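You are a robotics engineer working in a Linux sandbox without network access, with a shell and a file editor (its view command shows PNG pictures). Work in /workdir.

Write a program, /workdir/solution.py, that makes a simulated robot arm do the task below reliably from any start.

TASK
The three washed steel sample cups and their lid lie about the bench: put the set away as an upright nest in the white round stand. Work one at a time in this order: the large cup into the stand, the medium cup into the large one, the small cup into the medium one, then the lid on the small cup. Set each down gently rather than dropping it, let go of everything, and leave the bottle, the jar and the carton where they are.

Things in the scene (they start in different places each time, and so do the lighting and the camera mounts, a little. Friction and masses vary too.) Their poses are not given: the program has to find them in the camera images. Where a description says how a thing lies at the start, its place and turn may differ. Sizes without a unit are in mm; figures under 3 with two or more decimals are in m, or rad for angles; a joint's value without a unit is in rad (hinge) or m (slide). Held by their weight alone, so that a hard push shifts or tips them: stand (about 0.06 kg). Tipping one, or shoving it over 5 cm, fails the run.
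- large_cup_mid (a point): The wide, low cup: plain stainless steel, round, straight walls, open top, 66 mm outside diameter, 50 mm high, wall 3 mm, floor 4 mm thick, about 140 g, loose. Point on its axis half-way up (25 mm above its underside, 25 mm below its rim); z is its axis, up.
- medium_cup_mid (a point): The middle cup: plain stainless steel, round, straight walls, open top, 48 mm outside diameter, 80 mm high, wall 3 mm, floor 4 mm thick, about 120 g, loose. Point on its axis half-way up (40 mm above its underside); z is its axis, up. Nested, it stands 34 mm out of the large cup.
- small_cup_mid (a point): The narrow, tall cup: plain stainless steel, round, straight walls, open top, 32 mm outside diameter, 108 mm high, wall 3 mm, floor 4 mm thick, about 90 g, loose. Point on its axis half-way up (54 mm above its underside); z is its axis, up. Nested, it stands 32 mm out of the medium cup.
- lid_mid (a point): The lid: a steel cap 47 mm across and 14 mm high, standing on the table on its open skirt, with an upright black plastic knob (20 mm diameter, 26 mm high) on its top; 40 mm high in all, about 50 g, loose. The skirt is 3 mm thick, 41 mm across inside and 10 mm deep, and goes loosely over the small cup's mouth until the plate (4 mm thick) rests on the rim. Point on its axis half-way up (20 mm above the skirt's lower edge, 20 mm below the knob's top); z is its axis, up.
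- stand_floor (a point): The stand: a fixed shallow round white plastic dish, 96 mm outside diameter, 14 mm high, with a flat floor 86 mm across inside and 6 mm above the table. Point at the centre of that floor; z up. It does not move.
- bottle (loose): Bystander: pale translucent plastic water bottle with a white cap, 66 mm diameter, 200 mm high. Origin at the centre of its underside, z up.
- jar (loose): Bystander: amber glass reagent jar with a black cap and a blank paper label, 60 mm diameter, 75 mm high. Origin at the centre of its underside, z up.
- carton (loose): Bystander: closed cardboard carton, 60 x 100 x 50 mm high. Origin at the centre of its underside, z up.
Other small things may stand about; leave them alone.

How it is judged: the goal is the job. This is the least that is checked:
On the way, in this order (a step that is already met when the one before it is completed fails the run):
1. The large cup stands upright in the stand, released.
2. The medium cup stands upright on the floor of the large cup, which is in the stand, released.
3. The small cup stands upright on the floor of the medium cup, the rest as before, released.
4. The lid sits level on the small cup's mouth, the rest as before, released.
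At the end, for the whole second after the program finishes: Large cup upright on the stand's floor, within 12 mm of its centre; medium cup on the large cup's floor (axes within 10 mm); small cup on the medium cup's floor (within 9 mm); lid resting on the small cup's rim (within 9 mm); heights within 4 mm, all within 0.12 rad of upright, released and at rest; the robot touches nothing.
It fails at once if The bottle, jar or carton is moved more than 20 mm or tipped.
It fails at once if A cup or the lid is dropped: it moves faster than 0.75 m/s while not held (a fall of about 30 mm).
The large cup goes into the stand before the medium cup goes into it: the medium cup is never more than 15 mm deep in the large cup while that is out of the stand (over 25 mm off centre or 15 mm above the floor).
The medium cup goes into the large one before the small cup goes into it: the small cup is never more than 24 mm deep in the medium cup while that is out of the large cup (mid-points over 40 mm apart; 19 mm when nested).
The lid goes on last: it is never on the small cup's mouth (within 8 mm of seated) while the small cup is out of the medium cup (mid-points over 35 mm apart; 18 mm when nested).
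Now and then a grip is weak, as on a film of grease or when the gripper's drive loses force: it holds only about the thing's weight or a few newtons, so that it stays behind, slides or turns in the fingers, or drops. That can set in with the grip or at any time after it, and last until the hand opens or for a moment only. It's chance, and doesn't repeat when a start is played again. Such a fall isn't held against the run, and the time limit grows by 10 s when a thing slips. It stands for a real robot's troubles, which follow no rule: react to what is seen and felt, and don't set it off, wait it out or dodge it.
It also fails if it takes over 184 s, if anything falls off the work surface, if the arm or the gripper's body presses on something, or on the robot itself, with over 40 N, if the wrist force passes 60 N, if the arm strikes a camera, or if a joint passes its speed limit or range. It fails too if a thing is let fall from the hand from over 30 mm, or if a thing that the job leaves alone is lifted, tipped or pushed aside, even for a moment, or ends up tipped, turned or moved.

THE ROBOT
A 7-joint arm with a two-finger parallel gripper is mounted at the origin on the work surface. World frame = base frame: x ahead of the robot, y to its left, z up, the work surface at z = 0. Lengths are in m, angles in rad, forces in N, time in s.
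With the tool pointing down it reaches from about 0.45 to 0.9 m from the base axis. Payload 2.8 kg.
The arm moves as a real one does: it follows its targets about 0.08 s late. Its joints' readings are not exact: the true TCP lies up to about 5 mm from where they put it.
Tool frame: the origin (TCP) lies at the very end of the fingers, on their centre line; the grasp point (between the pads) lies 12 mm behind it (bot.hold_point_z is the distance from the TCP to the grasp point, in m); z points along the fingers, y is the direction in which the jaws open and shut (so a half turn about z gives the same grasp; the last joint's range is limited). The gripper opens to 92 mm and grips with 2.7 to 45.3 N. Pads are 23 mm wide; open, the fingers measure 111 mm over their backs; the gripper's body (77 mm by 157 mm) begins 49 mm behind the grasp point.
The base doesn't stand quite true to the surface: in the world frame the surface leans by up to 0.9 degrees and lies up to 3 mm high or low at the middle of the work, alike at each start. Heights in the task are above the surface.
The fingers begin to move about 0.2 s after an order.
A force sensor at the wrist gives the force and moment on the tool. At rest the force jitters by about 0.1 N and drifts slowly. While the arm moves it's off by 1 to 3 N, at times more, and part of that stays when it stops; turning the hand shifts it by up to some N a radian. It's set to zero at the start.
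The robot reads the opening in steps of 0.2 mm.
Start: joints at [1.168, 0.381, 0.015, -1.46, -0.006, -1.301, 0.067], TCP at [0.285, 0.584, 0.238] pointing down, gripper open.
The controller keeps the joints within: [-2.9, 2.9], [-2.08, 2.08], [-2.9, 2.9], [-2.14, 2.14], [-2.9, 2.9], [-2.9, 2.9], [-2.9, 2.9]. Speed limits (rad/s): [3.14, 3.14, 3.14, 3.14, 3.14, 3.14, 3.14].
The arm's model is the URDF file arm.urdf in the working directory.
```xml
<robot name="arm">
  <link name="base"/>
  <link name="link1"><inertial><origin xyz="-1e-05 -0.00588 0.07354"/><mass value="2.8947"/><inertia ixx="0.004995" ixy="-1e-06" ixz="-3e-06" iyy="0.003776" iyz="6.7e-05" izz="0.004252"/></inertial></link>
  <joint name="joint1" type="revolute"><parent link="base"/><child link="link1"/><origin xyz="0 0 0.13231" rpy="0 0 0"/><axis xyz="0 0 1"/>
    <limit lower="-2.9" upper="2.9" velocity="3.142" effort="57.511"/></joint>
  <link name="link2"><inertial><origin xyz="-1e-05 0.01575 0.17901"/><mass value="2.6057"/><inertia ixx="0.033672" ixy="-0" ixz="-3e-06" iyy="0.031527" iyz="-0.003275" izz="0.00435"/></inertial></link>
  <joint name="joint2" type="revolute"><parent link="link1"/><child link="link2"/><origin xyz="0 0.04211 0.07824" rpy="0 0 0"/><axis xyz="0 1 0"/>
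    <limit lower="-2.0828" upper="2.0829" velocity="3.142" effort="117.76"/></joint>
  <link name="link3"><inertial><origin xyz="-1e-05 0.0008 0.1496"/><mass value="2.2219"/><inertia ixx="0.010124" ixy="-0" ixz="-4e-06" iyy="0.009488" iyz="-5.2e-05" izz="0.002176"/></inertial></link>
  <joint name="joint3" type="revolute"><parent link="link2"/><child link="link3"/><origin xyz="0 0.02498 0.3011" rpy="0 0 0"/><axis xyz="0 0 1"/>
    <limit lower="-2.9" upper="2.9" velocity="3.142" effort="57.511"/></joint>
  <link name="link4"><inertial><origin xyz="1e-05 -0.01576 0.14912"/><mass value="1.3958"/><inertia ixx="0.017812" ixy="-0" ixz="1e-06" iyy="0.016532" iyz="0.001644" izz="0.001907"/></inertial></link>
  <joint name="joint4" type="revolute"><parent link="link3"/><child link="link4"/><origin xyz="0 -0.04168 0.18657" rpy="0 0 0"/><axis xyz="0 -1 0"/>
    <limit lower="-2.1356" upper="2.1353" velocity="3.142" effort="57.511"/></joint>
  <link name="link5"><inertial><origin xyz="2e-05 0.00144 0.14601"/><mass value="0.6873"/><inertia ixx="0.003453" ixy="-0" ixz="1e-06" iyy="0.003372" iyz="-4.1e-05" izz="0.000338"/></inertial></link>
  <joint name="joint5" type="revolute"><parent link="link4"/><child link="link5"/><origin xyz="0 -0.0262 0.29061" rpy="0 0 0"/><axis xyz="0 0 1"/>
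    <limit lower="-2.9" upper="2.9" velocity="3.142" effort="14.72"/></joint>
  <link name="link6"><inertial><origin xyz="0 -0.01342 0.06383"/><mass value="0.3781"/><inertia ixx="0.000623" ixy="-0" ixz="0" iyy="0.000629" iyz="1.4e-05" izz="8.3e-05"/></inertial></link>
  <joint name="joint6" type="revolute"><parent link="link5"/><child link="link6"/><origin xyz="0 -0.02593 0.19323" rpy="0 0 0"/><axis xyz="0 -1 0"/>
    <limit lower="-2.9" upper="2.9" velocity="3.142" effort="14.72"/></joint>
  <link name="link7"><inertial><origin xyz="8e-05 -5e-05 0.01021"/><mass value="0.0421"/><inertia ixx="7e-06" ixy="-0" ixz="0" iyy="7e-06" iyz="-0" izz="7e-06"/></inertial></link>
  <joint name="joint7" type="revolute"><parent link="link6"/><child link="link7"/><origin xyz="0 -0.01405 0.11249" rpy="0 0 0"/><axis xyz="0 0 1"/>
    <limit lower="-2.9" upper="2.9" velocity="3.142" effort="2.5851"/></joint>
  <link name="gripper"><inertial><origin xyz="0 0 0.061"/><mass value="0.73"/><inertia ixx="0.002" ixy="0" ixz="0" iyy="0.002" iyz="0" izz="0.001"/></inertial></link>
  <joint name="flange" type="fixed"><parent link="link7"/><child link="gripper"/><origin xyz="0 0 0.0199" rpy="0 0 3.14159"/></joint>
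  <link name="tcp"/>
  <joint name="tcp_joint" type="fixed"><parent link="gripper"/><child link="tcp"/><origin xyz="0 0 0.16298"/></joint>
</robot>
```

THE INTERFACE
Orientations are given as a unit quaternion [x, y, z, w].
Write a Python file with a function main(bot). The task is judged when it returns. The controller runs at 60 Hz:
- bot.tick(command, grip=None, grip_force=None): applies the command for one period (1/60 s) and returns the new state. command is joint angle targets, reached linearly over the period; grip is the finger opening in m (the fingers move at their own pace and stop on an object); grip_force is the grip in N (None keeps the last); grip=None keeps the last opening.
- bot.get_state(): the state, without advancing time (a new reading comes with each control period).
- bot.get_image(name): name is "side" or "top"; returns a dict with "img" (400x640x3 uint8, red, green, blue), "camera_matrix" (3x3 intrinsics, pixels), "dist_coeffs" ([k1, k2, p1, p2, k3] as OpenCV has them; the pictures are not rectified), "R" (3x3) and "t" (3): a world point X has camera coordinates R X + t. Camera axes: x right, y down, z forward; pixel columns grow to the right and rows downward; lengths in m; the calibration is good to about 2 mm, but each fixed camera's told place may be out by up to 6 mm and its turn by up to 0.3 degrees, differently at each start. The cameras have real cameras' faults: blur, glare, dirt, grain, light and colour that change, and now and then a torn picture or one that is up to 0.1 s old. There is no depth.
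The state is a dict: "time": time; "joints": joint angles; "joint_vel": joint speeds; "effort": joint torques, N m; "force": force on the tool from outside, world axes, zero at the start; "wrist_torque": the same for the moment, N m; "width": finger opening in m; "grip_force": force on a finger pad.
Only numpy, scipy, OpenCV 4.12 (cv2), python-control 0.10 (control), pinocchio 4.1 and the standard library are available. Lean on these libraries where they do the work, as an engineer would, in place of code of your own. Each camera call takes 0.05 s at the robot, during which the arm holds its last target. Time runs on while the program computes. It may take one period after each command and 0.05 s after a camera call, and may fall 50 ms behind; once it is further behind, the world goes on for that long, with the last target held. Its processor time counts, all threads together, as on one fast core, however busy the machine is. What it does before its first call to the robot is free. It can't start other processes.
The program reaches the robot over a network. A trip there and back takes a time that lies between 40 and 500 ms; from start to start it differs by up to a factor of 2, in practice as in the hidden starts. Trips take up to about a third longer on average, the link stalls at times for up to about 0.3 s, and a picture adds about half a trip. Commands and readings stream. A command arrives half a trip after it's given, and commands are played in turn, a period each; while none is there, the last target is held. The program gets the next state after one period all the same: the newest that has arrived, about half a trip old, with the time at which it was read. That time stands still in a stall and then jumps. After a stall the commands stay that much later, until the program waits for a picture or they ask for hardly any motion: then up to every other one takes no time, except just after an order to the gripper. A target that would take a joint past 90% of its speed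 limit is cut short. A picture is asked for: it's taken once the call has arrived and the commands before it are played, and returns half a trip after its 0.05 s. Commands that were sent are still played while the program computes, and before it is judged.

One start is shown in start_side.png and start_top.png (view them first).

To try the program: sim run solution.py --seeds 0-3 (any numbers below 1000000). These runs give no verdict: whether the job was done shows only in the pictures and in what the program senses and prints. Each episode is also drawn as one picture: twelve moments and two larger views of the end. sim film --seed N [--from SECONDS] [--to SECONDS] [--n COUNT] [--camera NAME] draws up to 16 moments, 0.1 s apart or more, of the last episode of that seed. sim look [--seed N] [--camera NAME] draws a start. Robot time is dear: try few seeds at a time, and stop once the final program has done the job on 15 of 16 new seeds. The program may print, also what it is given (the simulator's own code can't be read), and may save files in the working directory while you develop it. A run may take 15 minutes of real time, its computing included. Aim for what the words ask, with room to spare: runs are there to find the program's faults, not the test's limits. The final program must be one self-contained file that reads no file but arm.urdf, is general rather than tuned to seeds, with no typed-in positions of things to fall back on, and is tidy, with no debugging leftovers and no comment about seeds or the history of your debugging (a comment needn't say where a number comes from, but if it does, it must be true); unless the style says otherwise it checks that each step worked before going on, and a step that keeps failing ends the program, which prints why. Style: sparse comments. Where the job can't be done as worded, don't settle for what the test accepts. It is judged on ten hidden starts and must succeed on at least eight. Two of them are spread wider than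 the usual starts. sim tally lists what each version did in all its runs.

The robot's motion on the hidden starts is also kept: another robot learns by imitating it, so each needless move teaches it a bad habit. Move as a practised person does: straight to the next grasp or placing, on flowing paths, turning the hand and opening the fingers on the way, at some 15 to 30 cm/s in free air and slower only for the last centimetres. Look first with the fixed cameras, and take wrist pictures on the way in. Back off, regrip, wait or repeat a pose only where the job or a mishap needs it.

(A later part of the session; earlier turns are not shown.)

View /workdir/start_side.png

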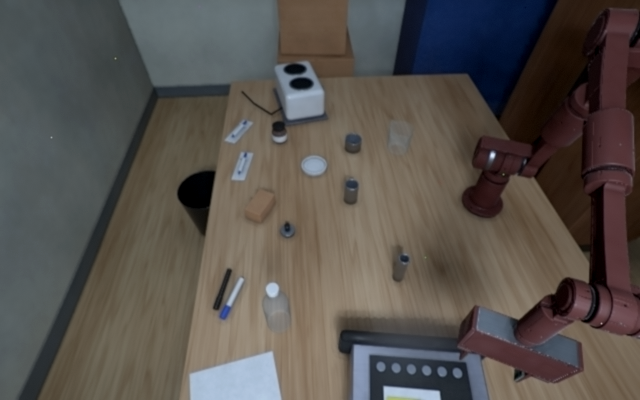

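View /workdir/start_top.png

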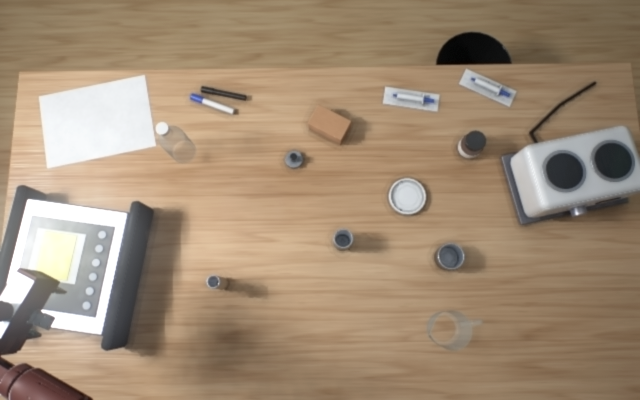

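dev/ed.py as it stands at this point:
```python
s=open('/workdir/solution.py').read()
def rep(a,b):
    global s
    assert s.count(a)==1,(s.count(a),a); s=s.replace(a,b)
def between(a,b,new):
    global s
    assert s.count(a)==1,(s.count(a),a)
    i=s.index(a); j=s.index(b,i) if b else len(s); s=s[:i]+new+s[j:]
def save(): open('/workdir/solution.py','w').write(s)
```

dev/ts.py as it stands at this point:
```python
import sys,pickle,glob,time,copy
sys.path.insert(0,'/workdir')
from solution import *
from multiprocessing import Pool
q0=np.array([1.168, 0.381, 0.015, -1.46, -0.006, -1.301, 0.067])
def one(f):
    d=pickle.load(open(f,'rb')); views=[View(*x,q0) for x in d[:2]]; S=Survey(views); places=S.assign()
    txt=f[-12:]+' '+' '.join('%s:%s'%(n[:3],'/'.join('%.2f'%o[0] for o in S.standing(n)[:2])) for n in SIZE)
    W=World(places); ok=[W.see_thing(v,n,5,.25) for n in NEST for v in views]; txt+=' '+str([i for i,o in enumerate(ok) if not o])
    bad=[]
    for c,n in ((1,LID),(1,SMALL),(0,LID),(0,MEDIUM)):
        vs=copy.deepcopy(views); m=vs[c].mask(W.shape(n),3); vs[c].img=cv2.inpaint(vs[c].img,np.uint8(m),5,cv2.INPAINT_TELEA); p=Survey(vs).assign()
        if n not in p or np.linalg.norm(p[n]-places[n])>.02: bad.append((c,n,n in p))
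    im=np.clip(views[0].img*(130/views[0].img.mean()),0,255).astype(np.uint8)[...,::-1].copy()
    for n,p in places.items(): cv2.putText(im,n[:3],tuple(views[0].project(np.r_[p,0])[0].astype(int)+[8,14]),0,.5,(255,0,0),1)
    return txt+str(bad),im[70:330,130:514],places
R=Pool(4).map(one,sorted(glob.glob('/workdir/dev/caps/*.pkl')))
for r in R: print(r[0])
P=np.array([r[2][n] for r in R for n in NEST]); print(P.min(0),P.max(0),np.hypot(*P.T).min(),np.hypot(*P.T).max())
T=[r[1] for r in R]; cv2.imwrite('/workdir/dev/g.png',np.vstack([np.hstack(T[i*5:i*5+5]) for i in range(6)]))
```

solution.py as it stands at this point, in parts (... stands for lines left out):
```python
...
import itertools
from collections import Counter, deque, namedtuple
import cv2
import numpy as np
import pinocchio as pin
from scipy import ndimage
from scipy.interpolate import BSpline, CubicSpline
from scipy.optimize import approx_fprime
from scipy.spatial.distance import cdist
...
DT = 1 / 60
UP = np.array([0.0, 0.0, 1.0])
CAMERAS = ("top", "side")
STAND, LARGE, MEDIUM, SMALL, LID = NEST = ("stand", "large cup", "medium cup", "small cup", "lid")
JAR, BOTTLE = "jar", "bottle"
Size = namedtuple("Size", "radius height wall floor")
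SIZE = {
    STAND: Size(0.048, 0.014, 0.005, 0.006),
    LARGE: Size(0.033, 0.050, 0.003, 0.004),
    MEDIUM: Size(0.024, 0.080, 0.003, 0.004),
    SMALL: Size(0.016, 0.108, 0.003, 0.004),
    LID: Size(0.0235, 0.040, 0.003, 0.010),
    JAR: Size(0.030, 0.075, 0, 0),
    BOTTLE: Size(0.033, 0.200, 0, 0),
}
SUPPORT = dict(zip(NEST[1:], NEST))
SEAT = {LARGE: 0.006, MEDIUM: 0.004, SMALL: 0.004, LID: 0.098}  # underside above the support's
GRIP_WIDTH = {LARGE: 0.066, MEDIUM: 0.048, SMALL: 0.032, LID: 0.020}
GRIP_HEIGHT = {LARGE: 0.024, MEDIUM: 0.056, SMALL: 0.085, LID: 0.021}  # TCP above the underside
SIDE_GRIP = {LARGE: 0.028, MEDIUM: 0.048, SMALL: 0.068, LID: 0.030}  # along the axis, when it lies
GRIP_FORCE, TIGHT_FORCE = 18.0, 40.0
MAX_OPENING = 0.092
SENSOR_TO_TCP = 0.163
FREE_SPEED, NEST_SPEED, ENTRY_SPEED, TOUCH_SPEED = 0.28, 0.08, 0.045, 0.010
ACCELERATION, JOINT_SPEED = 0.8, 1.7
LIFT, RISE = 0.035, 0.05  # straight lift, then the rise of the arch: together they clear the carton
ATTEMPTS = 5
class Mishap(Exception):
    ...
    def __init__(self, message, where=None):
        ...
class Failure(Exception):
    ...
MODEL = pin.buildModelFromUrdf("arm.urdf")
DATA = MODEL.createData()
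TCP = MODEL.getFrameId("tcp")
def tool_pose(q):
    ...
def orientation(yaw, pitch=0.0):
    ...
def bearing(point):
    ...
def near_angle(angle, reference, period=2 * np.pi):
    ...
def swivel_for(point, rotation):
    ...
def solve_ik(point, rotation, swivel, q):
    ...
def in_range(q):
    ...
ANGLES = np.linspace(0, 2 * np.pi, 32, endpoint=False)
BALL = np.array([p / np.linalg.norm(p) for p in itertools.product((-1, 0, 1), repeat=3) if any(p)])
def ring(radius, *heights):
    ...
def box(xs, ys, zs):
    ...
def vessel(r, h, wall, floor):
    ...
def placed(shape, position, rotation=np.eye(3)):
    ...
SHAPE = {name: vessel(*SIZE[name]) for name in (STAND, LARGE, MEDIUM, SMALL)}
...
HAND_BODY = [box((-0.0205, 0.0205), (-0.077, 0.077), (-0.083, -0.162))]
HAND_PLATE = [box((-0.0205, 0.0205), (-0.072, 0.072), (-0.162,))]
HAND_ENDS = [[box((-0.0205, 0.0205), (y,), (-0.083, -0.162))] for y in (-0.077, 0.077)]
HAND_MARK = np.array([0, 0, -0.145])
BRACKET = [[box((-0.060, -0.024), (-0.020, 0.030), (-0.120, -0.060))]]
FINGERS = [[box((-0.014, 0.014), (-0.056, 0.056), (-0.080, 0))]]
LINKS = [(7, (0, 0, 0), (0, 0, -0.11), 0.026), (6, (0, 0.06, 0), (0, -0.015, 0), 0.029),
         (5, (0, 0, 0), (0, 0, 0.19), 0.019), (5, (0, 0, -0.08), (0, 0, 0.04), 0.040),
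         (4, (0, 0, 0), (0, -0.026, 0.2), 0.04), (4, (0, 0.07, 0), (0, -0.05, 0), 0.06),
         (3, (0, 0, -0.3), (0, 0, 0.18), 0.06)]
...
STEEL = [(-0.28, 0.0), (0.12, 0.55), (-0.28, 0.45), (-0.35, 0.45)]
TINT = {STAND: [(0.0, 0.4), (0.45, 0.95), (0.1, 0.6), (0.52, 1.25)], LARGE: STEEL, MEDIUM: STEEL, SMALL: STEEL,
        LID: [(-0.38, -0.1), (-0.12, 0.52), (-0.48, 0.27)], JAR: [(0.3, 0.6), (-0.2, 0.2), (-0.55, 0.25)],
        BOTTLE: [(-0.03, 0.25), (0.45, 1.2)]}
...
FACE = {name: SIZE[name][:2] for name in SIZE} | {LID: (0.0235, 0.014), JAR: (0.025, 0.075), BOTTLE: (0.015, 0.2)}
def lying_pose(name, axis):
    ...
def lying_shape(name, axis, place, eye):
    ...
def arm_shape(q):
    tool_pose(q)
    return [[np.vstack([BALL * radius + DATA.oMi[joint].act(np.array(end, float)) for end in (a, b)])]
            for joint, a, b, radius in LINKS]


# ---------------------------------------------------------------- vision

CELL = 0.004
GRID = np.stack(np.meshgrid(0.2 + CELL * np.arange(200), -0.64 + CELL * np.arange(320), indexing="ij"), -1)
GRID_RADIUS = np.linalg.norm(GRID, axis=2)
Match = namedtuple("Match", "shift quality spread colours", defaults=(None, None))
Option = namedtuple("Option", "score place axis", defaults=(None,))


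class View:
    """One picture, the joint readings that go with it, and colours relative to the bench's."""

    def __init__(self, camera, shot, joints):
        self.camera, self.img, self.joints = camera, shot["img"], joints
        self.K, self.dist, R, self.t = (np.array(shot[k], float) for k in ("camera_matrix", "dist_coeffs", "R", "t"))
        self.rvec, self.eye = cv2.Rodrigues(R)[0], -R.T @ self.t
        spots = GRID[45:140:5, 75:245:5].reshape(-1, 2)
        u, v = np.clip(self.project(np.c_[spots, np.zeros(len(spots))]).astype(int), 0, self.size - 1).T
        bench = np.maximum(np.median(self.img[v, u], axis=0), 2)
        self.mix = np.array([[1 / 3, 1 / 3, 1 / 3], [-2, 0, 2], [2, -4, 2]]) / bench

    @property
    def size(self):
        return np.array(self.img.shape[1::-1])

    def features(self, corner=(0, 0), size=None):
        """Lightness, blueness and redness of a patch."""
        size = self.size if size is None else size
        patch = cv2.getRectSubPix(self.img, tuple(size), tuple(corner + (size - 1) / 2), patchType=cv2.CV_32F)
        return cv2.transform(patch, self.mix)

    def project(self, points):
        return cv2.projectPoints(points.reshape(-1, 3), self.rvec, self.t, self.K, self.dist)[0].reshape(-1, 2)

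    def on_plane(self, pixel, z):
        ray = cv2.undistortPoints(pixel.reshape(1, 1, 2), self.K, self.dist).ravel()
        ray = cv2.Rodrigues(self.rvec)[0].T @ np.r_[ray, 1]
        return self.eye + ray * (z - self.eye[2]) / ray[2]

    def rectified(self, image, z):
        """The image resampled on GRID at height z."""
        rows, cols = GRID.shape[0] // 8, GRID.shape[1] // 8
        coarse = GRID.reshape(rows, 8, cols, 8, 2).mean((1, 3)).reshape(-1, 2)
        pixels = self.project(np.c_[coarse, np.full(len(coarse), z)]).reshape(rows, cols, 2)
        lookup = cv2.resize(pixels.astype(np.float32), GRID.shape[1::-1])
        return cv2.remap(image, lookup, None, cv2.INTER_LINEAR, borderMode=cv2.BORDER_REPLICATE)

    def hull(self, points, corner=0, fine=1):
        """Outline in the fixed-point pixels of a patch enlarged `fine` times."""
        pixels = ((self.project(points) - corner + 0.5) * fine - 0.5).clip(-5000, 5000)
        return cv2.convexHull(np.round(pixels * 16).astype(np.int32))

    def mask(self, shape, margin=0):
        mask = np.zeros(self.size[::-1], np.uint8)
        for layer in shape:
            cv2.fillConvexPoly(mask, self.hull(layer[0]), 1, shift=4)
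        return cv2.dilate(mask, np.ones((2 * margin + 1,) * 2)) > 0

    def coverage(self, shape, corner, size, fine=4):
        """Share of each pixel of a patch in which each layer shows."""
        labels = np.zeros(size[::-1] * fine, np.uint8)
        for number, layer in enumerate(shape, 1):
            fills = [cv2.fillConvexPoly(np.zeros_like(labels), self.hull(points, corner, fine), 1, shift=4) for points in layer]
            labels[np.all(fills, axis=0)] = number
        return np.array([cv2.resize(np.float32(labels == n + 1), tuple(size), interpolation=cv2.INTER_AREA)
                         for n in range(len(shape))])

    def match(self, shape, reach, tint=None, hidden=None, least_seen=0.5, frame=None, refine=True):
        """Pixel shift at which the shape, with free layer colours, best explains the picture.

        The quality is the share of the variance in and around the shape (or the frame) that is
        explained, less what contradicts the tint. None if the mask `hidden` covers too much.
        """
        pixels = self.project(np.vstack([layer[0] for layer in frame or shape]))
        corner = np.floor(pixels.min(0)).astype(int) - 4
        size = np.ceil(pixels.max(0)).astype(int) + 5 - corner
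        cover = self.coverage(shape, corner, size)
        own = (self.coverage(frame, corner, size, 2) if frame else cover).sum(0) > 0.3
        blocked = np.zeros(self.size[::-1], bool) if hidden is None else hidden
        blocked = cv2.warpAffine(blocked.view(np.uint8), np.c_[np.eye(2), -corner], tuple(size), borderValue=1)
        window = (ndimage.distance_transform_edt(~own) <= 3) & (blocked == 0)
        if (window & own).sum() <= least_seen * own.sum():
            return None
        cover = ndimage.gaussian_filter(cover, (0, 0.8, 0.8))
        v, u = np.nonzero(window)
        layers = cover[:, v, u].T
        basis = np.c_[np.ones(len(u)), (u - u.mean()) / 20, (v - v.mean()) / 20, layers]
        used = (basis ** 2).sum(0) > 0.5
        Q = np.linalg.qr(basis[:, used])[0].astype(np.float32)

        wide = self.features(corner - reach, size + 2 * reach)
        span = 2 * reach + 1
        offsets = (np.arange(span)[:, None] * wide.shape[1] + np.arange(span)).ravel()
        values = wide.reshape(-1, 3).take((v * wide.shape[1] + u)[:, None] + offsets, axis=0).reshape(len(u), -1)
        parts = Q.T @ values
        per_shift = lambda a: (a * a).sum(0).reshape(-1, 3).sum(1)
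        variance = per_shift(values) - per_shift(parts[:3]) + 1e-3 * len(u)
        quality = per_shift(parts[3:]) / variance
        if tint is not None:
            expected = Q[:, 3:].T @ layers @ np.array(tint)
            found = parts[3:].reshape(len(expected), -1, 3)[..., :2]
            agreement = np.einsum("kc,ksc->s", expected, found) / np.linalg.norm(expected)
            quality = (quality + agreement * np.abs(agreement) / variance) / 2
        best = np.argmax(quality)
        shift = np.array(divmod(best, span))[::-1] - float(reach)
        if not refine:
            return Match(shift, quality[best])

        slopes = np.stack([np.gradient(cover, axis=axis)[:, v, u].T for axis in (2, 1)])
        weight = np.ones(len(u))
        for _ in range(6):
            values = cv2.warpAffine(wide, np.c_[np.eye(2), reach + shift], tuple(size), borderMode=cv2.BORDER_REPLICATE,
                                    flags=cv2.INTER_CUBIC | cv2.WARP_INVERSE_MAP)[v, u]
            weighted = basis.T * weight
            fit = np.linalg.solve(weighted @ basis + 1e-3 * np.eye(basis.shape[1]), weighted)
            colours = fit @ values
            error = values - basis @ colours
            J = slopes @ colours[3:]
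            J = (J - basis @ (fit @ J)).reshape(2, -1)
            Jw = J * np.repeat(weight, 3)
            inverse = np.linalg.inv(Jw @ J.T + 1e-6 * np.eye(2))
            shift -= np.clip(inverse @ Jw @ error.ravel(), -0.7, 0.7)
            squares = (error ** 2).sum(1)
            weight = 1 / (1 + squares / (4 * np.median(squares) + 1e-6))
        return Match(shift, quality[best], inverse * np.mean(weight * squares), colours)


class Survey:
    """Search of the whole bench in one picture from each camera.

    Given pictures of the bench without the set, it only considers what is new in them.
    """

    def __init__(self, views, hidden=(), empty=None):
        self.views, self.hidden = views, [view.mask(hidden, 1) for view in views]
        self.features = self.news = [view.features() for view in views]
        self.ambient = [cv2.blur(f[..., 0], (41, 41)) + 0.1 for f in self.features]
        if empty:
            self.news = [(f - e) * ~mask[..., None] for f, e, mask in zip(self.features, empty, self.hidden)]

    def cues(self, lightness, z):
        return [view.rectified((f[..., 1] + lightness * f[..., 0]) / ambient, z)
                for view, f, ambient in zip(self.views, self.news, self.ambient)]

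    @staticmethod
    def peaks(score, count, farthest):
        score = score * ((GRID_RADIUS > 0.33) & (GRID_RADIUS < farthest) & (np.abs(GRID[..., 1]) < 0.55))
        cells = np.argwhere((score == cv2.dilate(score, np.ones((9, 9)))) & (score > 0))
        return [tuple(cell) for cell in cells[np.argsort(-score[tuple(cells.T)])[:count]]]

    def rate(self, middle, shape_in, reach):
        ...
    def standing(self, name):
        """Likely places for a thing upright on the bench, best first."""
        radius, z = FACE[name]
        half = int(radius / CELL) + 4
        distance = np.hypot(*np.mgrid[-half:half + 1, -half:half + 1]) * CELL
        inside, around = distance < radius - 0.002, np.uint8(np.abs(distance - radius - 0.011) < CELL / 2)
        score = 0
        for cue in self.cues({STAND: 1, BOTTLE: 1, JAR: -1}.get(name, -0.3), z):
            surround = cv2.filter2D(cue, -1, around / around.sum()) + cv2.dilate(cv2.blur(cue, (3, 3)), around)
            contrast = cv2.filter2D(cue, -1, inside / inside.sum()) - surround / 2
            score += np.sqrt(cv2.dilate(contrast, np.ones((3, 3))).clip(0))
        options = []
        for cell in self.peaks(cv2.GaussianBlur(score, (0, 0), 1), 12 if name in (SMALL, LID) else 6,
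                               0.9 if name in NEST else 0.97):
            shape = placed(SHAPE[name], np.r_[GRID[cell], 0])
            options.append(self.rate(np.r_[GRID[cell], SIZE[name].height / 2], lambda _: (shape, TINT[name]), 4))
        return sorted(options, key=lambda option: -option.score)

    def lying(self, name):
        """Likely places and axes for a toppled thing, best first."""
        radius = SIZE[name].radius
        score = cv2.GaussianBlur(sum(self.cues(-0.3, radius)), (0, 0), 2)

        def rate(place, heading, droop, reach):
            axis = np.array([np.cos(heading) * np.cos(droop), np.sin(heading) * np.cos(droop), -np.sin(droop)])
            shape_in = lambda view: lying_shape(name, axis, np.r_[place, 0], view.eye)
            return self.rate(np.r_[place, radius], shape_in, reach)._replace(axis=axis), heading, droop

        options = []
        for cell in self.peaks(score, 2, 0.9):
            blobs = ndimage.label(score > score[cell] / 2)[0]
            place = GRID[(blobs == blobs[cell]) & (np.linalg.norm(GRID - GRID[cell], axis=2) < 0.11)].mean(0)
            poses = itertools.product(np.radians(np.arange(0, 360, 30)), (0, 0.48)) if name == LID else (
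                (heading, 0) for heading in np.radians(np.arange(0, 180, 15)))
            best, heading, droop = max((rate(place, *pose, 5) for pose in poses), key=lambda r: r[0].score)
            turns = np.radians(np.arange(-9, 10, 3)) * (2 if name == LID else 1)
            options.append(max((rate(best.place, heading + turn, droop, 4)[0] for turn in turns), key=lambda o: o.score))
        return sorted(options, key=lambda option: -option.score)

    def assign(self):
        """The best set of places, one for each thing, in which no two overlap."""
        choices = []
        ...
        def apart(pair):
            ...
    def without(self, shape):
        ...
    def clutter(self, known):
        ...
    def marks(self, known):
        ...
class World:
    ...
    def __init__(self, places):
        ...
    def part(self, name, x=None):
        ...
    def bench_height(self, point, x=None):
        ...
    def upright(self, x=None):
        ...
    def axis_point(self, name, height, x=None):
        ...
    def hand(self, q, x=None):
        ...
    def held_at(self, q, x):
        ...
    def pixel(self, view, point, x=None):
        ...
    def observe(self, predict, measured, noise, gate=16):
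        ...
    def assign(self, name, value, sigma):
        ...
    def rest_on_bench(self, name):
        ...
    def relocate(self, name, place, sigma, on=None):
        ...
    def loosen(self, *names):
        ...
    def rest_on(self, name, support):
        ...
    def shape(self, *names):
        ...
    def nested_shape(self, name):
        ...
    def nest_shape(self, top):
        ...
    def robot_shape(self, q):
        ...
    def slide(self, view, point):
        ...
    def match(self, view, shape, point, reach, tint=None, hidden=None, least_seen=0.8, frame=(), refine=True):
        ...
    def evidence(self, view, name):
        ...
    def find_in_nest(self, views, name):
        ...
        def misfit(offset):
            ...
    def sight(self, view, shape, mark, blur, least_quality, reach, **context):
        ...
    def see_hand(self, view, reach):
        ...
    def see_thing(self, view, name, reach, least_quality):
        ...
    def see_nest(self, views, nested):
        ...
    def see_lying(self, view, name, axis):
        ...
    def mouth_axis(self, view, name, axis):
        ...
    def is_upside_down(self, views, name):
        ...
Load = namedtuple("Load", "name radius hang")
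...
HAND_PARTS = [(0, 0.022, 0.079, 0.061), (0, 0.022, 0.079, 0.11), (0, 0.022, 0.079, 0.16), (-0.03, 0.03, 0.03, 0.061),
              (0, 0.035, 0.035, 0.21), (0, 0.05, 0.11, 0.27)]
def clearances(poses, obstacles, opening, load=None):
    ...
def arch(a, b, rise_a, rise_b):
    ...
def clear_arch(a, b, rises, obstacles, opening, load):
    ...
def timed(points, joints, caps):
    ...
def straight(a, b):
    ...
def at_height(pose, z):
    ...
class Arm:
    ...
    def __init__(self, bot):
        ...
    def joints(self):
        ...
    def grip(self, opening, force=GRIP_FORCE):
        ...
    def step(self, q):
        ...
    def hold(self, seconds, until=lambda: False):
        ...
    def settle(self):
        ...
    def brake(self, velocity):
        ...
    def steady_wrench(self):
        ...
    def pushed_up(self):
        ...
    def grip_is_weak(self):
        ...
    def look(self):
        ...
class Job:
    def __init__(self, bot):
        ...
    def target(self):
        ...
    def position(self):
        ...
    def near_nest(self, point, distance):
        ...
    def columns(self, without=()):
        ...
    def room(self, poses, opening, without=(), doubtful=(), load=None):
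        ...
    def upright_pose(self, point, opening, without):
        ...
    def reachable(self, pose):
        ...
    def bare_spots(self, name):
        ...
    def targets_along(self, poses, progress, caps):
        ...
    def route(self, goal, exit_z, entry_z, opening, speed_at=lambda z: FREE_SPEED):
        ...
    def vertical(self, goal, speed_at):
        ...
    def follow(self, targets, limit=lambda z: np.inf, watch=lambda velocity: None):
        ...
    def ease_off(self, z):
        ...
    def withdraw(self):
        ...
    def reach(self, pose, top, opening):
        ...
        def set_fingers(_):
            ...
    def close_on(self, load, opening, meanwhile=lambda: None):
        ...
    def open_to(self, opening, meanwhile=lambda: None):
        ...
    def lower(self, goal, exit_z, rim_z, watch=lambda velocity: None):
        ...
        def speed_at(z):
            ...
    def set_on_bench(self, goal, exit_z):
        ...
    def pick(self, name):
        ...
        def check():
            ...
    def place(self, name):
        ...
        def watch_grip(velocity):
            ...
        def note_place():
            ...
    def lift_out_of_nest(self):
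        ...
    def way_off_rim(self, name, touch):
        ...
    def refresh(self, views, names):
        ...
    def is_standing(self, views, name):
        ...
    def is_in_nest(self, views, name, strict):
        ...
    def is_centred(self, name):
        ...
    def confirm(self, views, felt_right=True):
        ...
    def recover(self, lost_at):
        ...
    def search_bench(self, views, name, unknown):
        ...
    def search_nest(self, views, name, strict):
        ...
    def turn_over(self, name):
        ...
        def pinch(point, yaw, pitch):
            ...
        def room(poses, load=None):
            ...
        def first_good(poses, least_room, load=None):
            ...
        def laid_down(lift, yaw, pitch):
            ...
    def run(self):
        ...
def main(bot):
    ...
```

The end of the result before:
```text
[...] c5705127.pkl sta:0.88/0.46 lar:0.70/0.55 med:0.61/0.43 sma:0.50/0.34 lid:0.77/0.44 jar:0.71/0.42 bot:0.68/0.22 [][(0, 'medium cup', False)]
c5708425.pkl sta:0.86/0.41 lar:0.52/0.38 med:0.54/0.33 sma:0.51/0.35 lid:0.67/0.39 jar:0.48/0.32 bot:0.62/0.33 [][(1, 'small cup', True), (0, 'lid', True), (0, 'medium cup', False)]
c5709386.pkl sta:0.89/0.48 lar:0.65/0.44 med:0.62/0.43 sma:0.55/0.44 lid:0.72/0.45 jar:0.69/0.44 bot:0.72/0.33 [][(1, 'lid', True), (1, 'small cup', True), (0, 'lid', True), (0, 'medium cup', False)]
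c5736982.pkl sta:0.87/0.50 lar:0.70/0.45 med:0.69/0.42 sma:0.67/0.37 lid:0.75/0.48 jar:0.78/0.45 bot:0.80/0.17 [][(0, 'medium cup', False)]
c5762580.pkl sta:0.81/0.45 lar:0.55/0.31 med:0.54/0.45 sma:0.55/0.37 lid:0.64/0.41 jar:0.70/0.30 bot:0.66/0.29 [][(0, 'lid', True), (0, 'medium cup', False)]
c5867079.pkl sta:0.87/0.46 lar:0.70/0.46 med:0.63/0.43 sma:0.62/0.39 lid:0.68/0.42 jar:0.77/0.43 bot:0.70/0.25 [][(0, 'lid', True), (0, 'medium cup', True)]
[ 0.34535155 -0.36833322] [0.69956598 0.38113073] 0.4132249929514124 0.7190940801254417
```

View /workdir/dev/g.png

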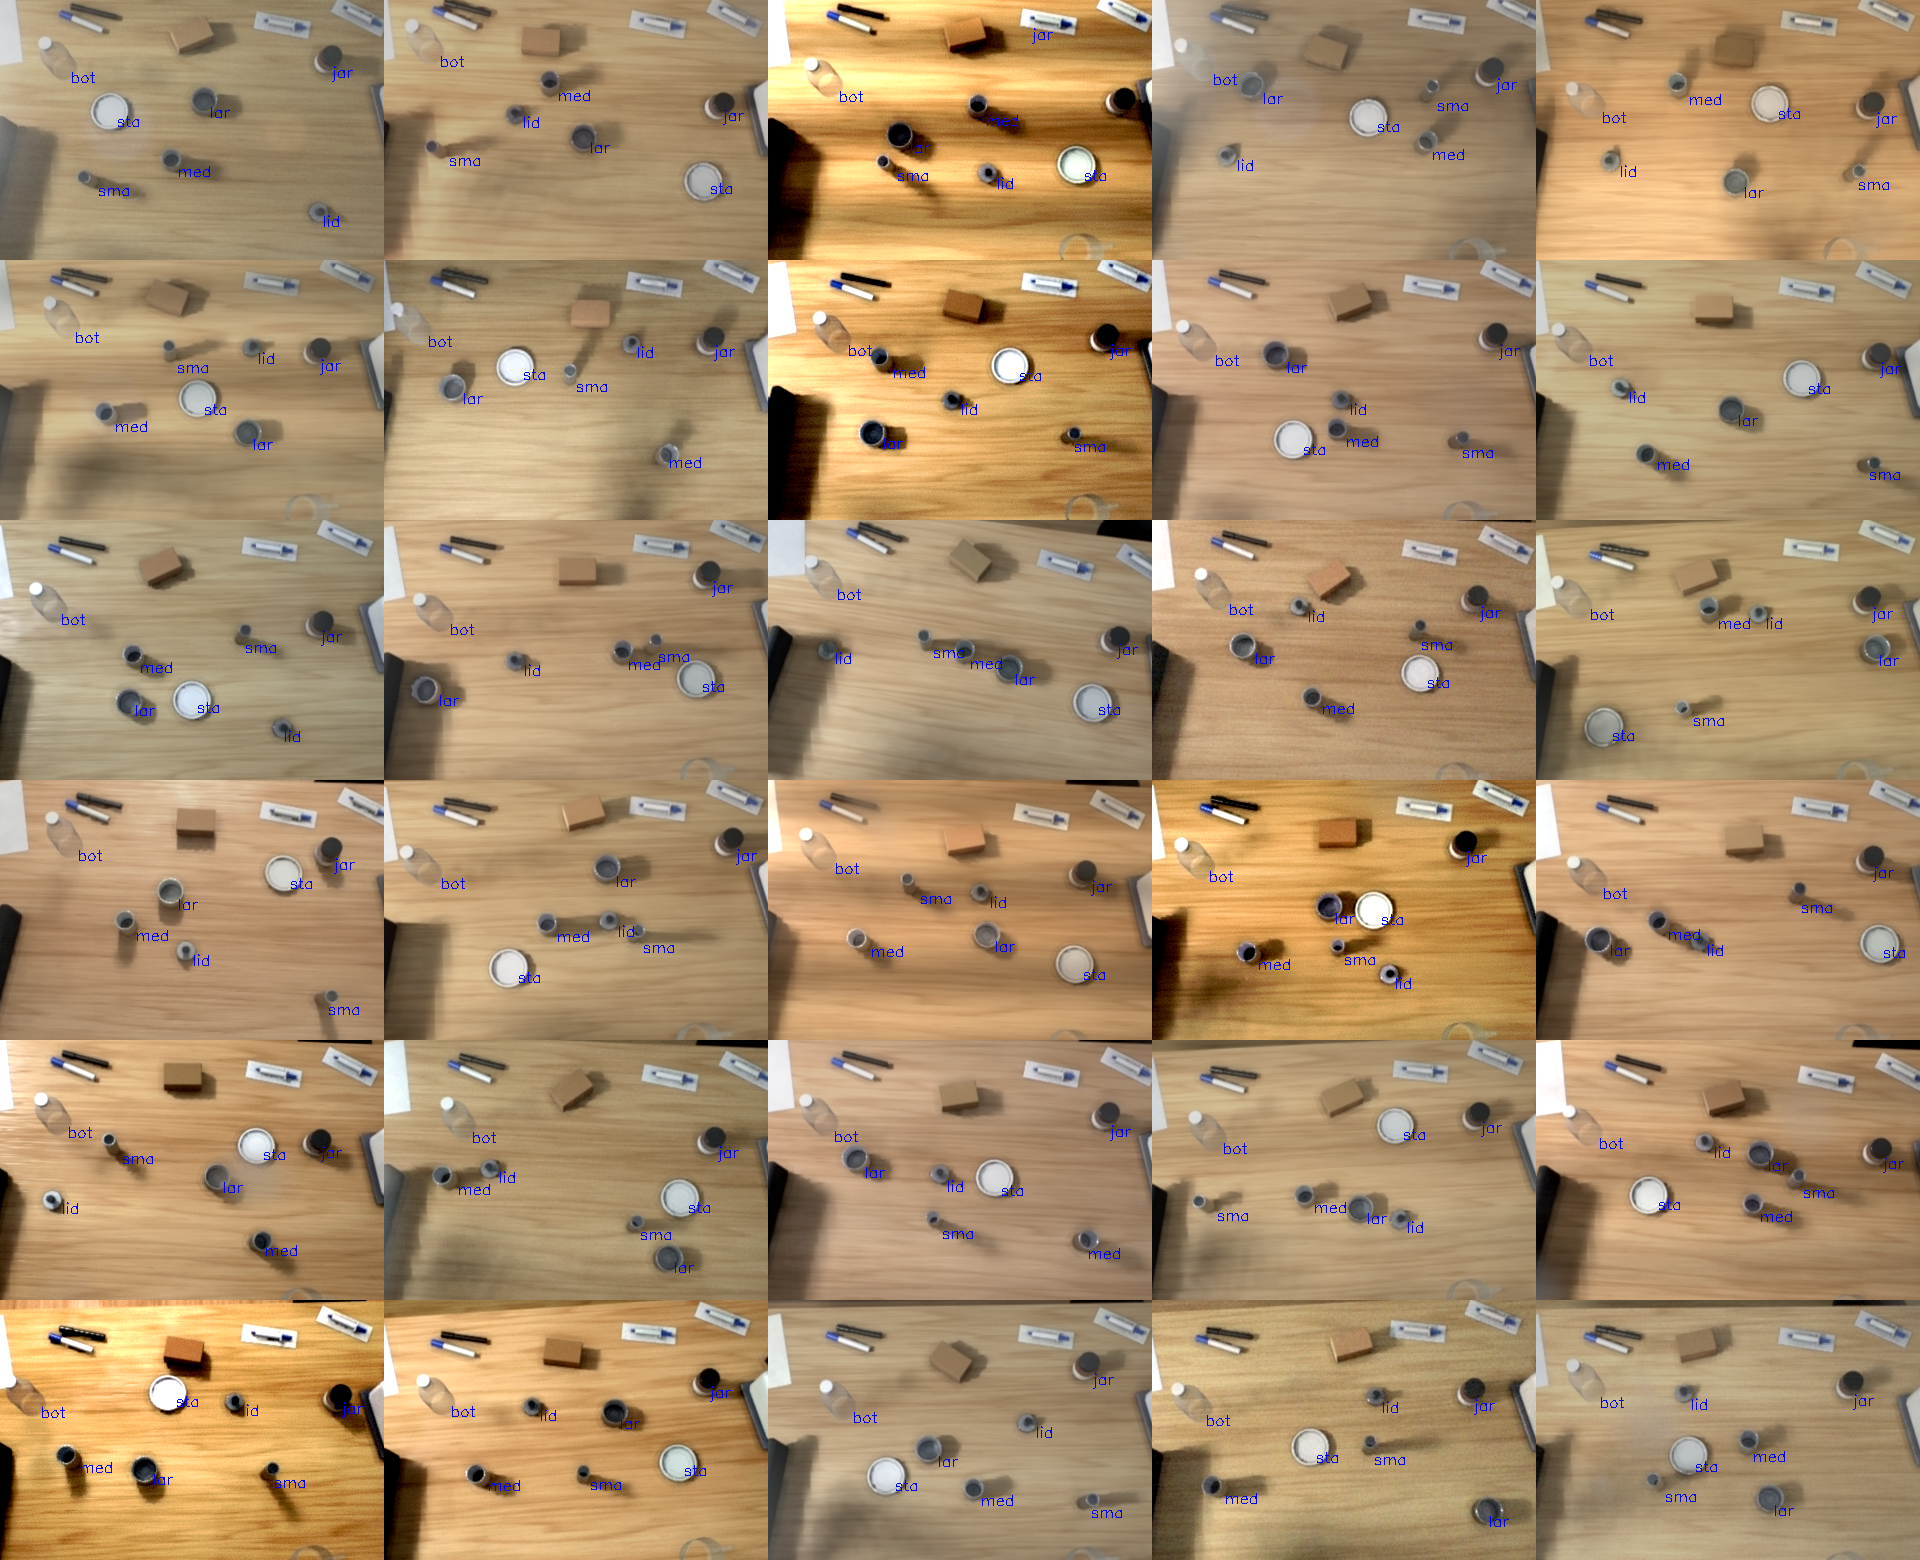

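```bash
cd /workdir; export OMP_NUM_THREADS=1 OPENBLAS_NUM_THREADS=1; python - <<'E'
import sys; sys.path.insert(0,'dev')
from ed import *
between("        options = []\n        for cell in self.peaks(cv2.Gauss","    def lying(",'''        options = []
        for cell in self.peaks(cv2.GaussianBlur(score, (0, 0), 1), 12 if name in (SMALL, LID, JAR) else 7, 0.97):
            shape = placed(SHAPE[name], np.r_[GRID[cell], 0])
            option = self.rate(np.r_[GRID[cell], SIZE[name].height / 2], lambda _: (shape, TINT[name]), 4)
            outlying = max(GRID_RADIUS[cell] - (0.78 if name in NEST else 0.88), abs(GRID[cell][1]) - 0.42)
            options.append(option._replace(score=option.score - np.clip(3 * outlying, 0, 0.15)))
        return sorted(options, key=lambda option: -option.score)

''')
rep('''upright on the bench, best first."""''','''upright on the bench, best first. The bench's fringes count for less."""''')
rep("def peaks(score, count, farthest):","def peaks(score, count):")
rep("(GRID_RADIUS < farthest)","(GRID_RADIUS < 0.95)")
rep("else 7, 0.97)","else 7)"); rep("self.peaks(score, 2, 0.9)","self.peaks(score, 2)")
save()
E
python dev/ts.py | cut -c1-190; python dev/fake.py turn 1 & python dev/fake.py nom 1; wait; awk 'length>120' solution.py; python -m pyflakes solution.py
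```

```text
c5375623.pkl sta:0.86/0.38 lar:0.72/0.54 med:0.73/0.51 sma:0.65/0.37 lid:0.74/0.46 jar:0.73/0.47 bot:0.71/0.20 [][(0, 'lid', False), (0, 'medium cup', False)]
c5392516.pkl sta:0.85/0.36 lar:0.72/0.50 med:0.65/0.45 sma:0.55/0.29 lid:0.76/0.41 jar:0.70/0.49 bot:0.68/0.25 [][(1, 'small cup', False), (0, 'medium cup', False)]
c5412234.pkl sta:0.84/0.40 lar:0.60/0.41 med:0.54/0.30 sma:0.49/0.40 lid:0.69/0.39 jar:0.58/0.37 bot:0.66/0.26 [][(1, 'small cup', True), (0, 'lid', False), (0, 'medium cup', False)]
c5421263.pkl sta:0.88/0.37 lar:0.71/0.52 med:0.67/0.34 sma:0.49/0.25 lid:0.74/0.41 jar:0.74/0.41 bot:0.64/0.09 [][(1, 'small cup', False), (0, 'medium cup', False)]
c5425522.pkl sta:0.89/0.33 lar:0.73/0.55 med:0.72/0.49 sma:0.66/0.40 lid:0.79/0.45 jar:0.69/0.44 bot:0.72/0.12 [][(1, 'small cup', True), (0, 'lid', True)]
c5434113.pkl sta:0.88/0.35 lar:0.78/0.46 med:0.72/0.52 sma:0.56/0.32 lid:0.75/0.43 jar:0.74/0.47 bot:0.74/0.13 [][(0, 'lid', False), (0, 'medium cup', False)]
c5436682.pkl sta:0.84/0.37 lar:0.58/0.50 med:0.59/0.44 sma:0.57/0.29 lid:0.73/0.38 jar:0.70/0.38 bot:0.52/0.19 [][(0, 'medium cup', False)]
c5476914.pkl sta:0.85/0.42 lar:0.59/0.40 med:0.63/0.24 sma:0.59/0.33 lid:0.66/0.42 jar:0.63/0.36 bot:0.74/0.15 [][(1, 'lid', False), (1, 'small cup', True), (0, 'lid', False), (0, 'medium cu
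c5532538.pkl sta:0.88/0.36 lar:0.72/0.49 med:0.71/0.52 sma:0.67/0.42 lid:0.75/0.48 jar:0.75/0.51 bot:0.67/0.16 [][(0, 'lid', False), (0, 'medium cup', False)]
c5554550.pkl sta:0.89/0.33 lar:0.75/0.54 med:0.71/0.49 sma:0.67/0.40 lid:0.77/0.47 jar:0.64/0.51 bot:0.74/0.07 [][(1, 'small cup', True), (0, 'medium cup', False)]
c5561986.pkl sta:0.84/0.32 lar:0.62/0.47 med:0.62/0.46 sma:0.60/0.39 lid:0.61/0.39 jar:0.69/0.37 bot:0.76/0.17 [][(0, 'lid', False), (0, 'medium cup', False)]
c5562565.pkl sta:0.84/0.41 lar:0.60/0.48 med:0.60/0.49 sma:0.45/0.41 lid:0.80/0.43 jar:0.78/0.40 bot:0.67/0.20 [7][(0, 'medium cup', False)]
c5566660.pkl sta:0.84/0.40 lar:0.64/0.48 med:0.52/0.40 sma:0.52/0.36 lid:0.67/0.47 jar:0.74/0.38 bot:0.51/0.28 [][(0, 'medium cup', False)]
c5575207.pkl sta:0.89/0.39 lar:0.68/0.47 med:0.71/0.46 sma:0.51/0.35 lid:0.73/0.38 jar:0.71/0.42 bot:0.77/0.06 [][(1, 'small cup', True), (0, 'lid', False), (0, 'medium cup', False)]
c5605624.pkl sta:0.83/0.39 lar:0.71/0.45 med:0.69/0.43 sma:0.66/0.29 lid:0.73/0.40 jar:0.72/0.38 bot:0.52/0.12 [][(1, 'small cup', False), (0, 'lid', False), (0, 'medium cup', False)]
c5622761.pkl sta:0.89/0.33 lar:0.64/0.46 med:0.72/0.39 sma:0.65/0.35 lid:0.74/0.38 jar:0.67/0.42 bot:0.71/0.16 [][(1, 'small cup', True), (0, 'medium cup', False)]
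c5635710.pkl sta:0.83/0.43 lar:0.66/0.41 med:0.61/0.43 sma:0.52/0.35 lid:0.65/0.39 jar:0.73/0.41 bot:0.67/0.14 [][(1, 'small cup', False), (0, 'lid', False), (0, 'medium cup', False)]
c5637245.pkl sta:0.89/0.37 lar:0.69/0.52 med:0.69/0.42 sma:0.64/0.37 lid:0.77/0.41 jar:0.68/0.40 bot:0.72/0.22 [][(1, 'small cup', True), (0, 'lid', False), (0, 'medium cup', False)]
c5640500.pkl sta:0.84/0.34 lar:0.48/0.38 med:0.62/0.38 sma:0.56/0.36 lid:0.70/0.37 jar:0.70/0.33 bot:0.72/0.15 [][(0, 'lid', False), (0, 'medium cup', False)]
c5642906.pkl sta:0.89/0.38 lar:0.61/0.45 med:0.60/0.44 sma:0.56/0.44 lid:0.60/0.39 jar:0.74/0.40 bot:0.76/0.24 [][(1, 'small cup', True), (0, 'lid', False), (0, 'medium cup', False)]
c5646857.pkl sta:0.89/0.40 lar:0.67/0.45 med:0.61/0.39 sma:0.58/0.36 lid:0.71/0.40 jar:0.67/0.38 bot:0.76/0.10 [][(1, 'small cup', True), (0, 'lid', False), (0, 'medium cup', False)]
c5650581.pkl sta:0.89/0.37 lar:0.70/0.47 med:0.65/0.39 sma:0.59/0.40 lid:0.71/0.42 jar:0.74/0.35 bot:0.78/0.27 [][(1, 'small cup', True)]
c5658307.pkl sta:0.88/0.34 lar:0.72/0.45 med:0.61/0.45 sma:0.65/0.29 lid:0.77/0.34 jar:0.73/0.40 bot:0.68/0.22 [][(0, 'medium cup', True)]
c5696296.pkl sta:0.91/0.32 lar:0.71/0.48 med:0.73/0.44 sma:0.65/0.42 lid:0.69/0.48 jar:0.80/0.44 bot:0.77/0.12 [][(0, 'lid', False), (0, 'medium cup', False)]
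c5705127.pkl sta:0.88/0.43 lar:0.70/0.55 med:0.61/0.43 sma:0.50/0.34 lid:0.77/0.42 jar:0.71/0.42 bot:0.68/0.21 [][(0, 'medium cup', False)]
c5708425.pkl sta:0.86/0.31 lar:0.52/0.38 med:0.54/0.33 sma:0.51/0.29 lid:0.67/0.39 jar:0.48/0.32 bot:0.62/0.18 [][(1, 'small cup', False), (0, 'lid', False), (0, 'medium cup', False)]
c5709386.pkl sta:0.89/0.36 lar:0.65/0.44 med:0.62/0.43 sma:0.55/0.39 lid:0.72/0.38 jar:0.69/0.44 bot:0.72/0.18 [][(1, 'lid', False), (1, 'small cup', False), (0, 'lid', False), (0, 'medium c
c5736982.pkl sta:0.87/0.39 lar:0.70/0.45 med:0.69/0.42 sma:0.67/0.37 lid:0.75/0.41 jar:0.78/0.45 bot:0.80/0.09 [][(0, 'lid', False), (0, 'medium cup', False)]
c5762580.pkl sta:0.81/0.31 lar:0.55/0.31 med:0.54/0.45 sma:0.55/0.37 lid:0.64/0.38 jar:0.70/0.30 bot:0.66/0.16 [][(1, 'small cup', False), (0, 'lid', False), (0, 'medium cup', False)]
c5867079.pkl sta:0.87/0.33 lar:0.70/0.46 med:0.63/0.43 sma:0.62/0.36 lid:0.68/0.39 jar:0.77/0.43 bot:0.70/0.22 [][(0, 'lid', False), (0, 'medium cup', False)]
[ 0.34535155 -0.36833322] [0.69956598 0.38113073] 0.4132249929514124 0.7190940801254417
13 small cup [ 0.39 -0.31] 5.4 0 the joints' ranges do not allow going to [ 0.44 -0.29  0.06] set_on_bench
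21 stuck [ 0.39 -0.39] [ 0.5  -0.16 -0.  ]
Counter({1: 69, 0: 45, 3: 3, 'fail': 1, 'stuck': 1, 2: 1}) [ 1.72 15.39]
Counter({'ok': 80}) [1.701, 12.963, 40.6, -0.016] [21.96 21.94 21.84 21.73 21.72 21.49 21.2  15.6 ]
            fills = [cv2.fillConvexPoly(np.zeros_like(labels), self.hull(points, corner, fine), 1, shift=4) for points in layer]
            options.append(max((rate(best.place, heading + turn, droop, 4)[0] for turn in turns), key=lambda o: o.score))
        return [np.where(view.mask(shape, 4)[..., None], np.float32([1, 0, 0]), f) for view, f in zip(self.views, self.features)]
        self.assign(name, lambda x: np.r_[self.part(name, x)[:2], self.part(support, x)[2] + SEAT[name]], [0, 0, 0.0003])
        return arm_shape(q + self.part("joints")) + placed([HAND_BODY] + BRACKET + FINGERS, pose.translation, pose.rotation)
        return view.match(placed(shape, slide), reach, tint, view.mask(hidden), least_seen, placed(frame, slide), refine)
        with_it, without = (self.match(view, self.nest_shape(top), self.part(name), 2, least_seen=0.7, frame=frame, refine=False)
            matches = [view.match(placed(below + placed(own, offset), slide), 0, None, hidden, 0.7, placed(frame, slide), False)
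        if abs(facing) < 0.45 or ndimage.map_coordinates(view.mask(self.robot_shape(view.joints), 2), [v, u], order=0).any():
    control = [(0, a[2]), (0, za), (sa, max(za, za + (zb - za) * sa)), (sb, max(zb, za + (zb - za) * sb)), (1, zb), (1, b[2])]
    obstacles = obstacles[clearances(arch(a, b, 0, 0)[0][::4] * [1, 1, 0, 1, 1], obstacles, opening, load).min(0) < 0.06]
        gap = lambda points, columns: (cdist(points, columns[:, :2]) - columns[:, 2]).min(1, initial=1.0) - SIZE[name].radius
            if np.linalg.norm(lost_at - world.axis_point(name, SIZE[name].height)) < 0.06 and self.is_standing(arm.look(), name):
                goal = first_good([pinch(spot + UP * SIDE_GRIP[name], grasp[3] + turn, grasp[4] - np.sign(grasp[4]) * np.pi / 2)
```

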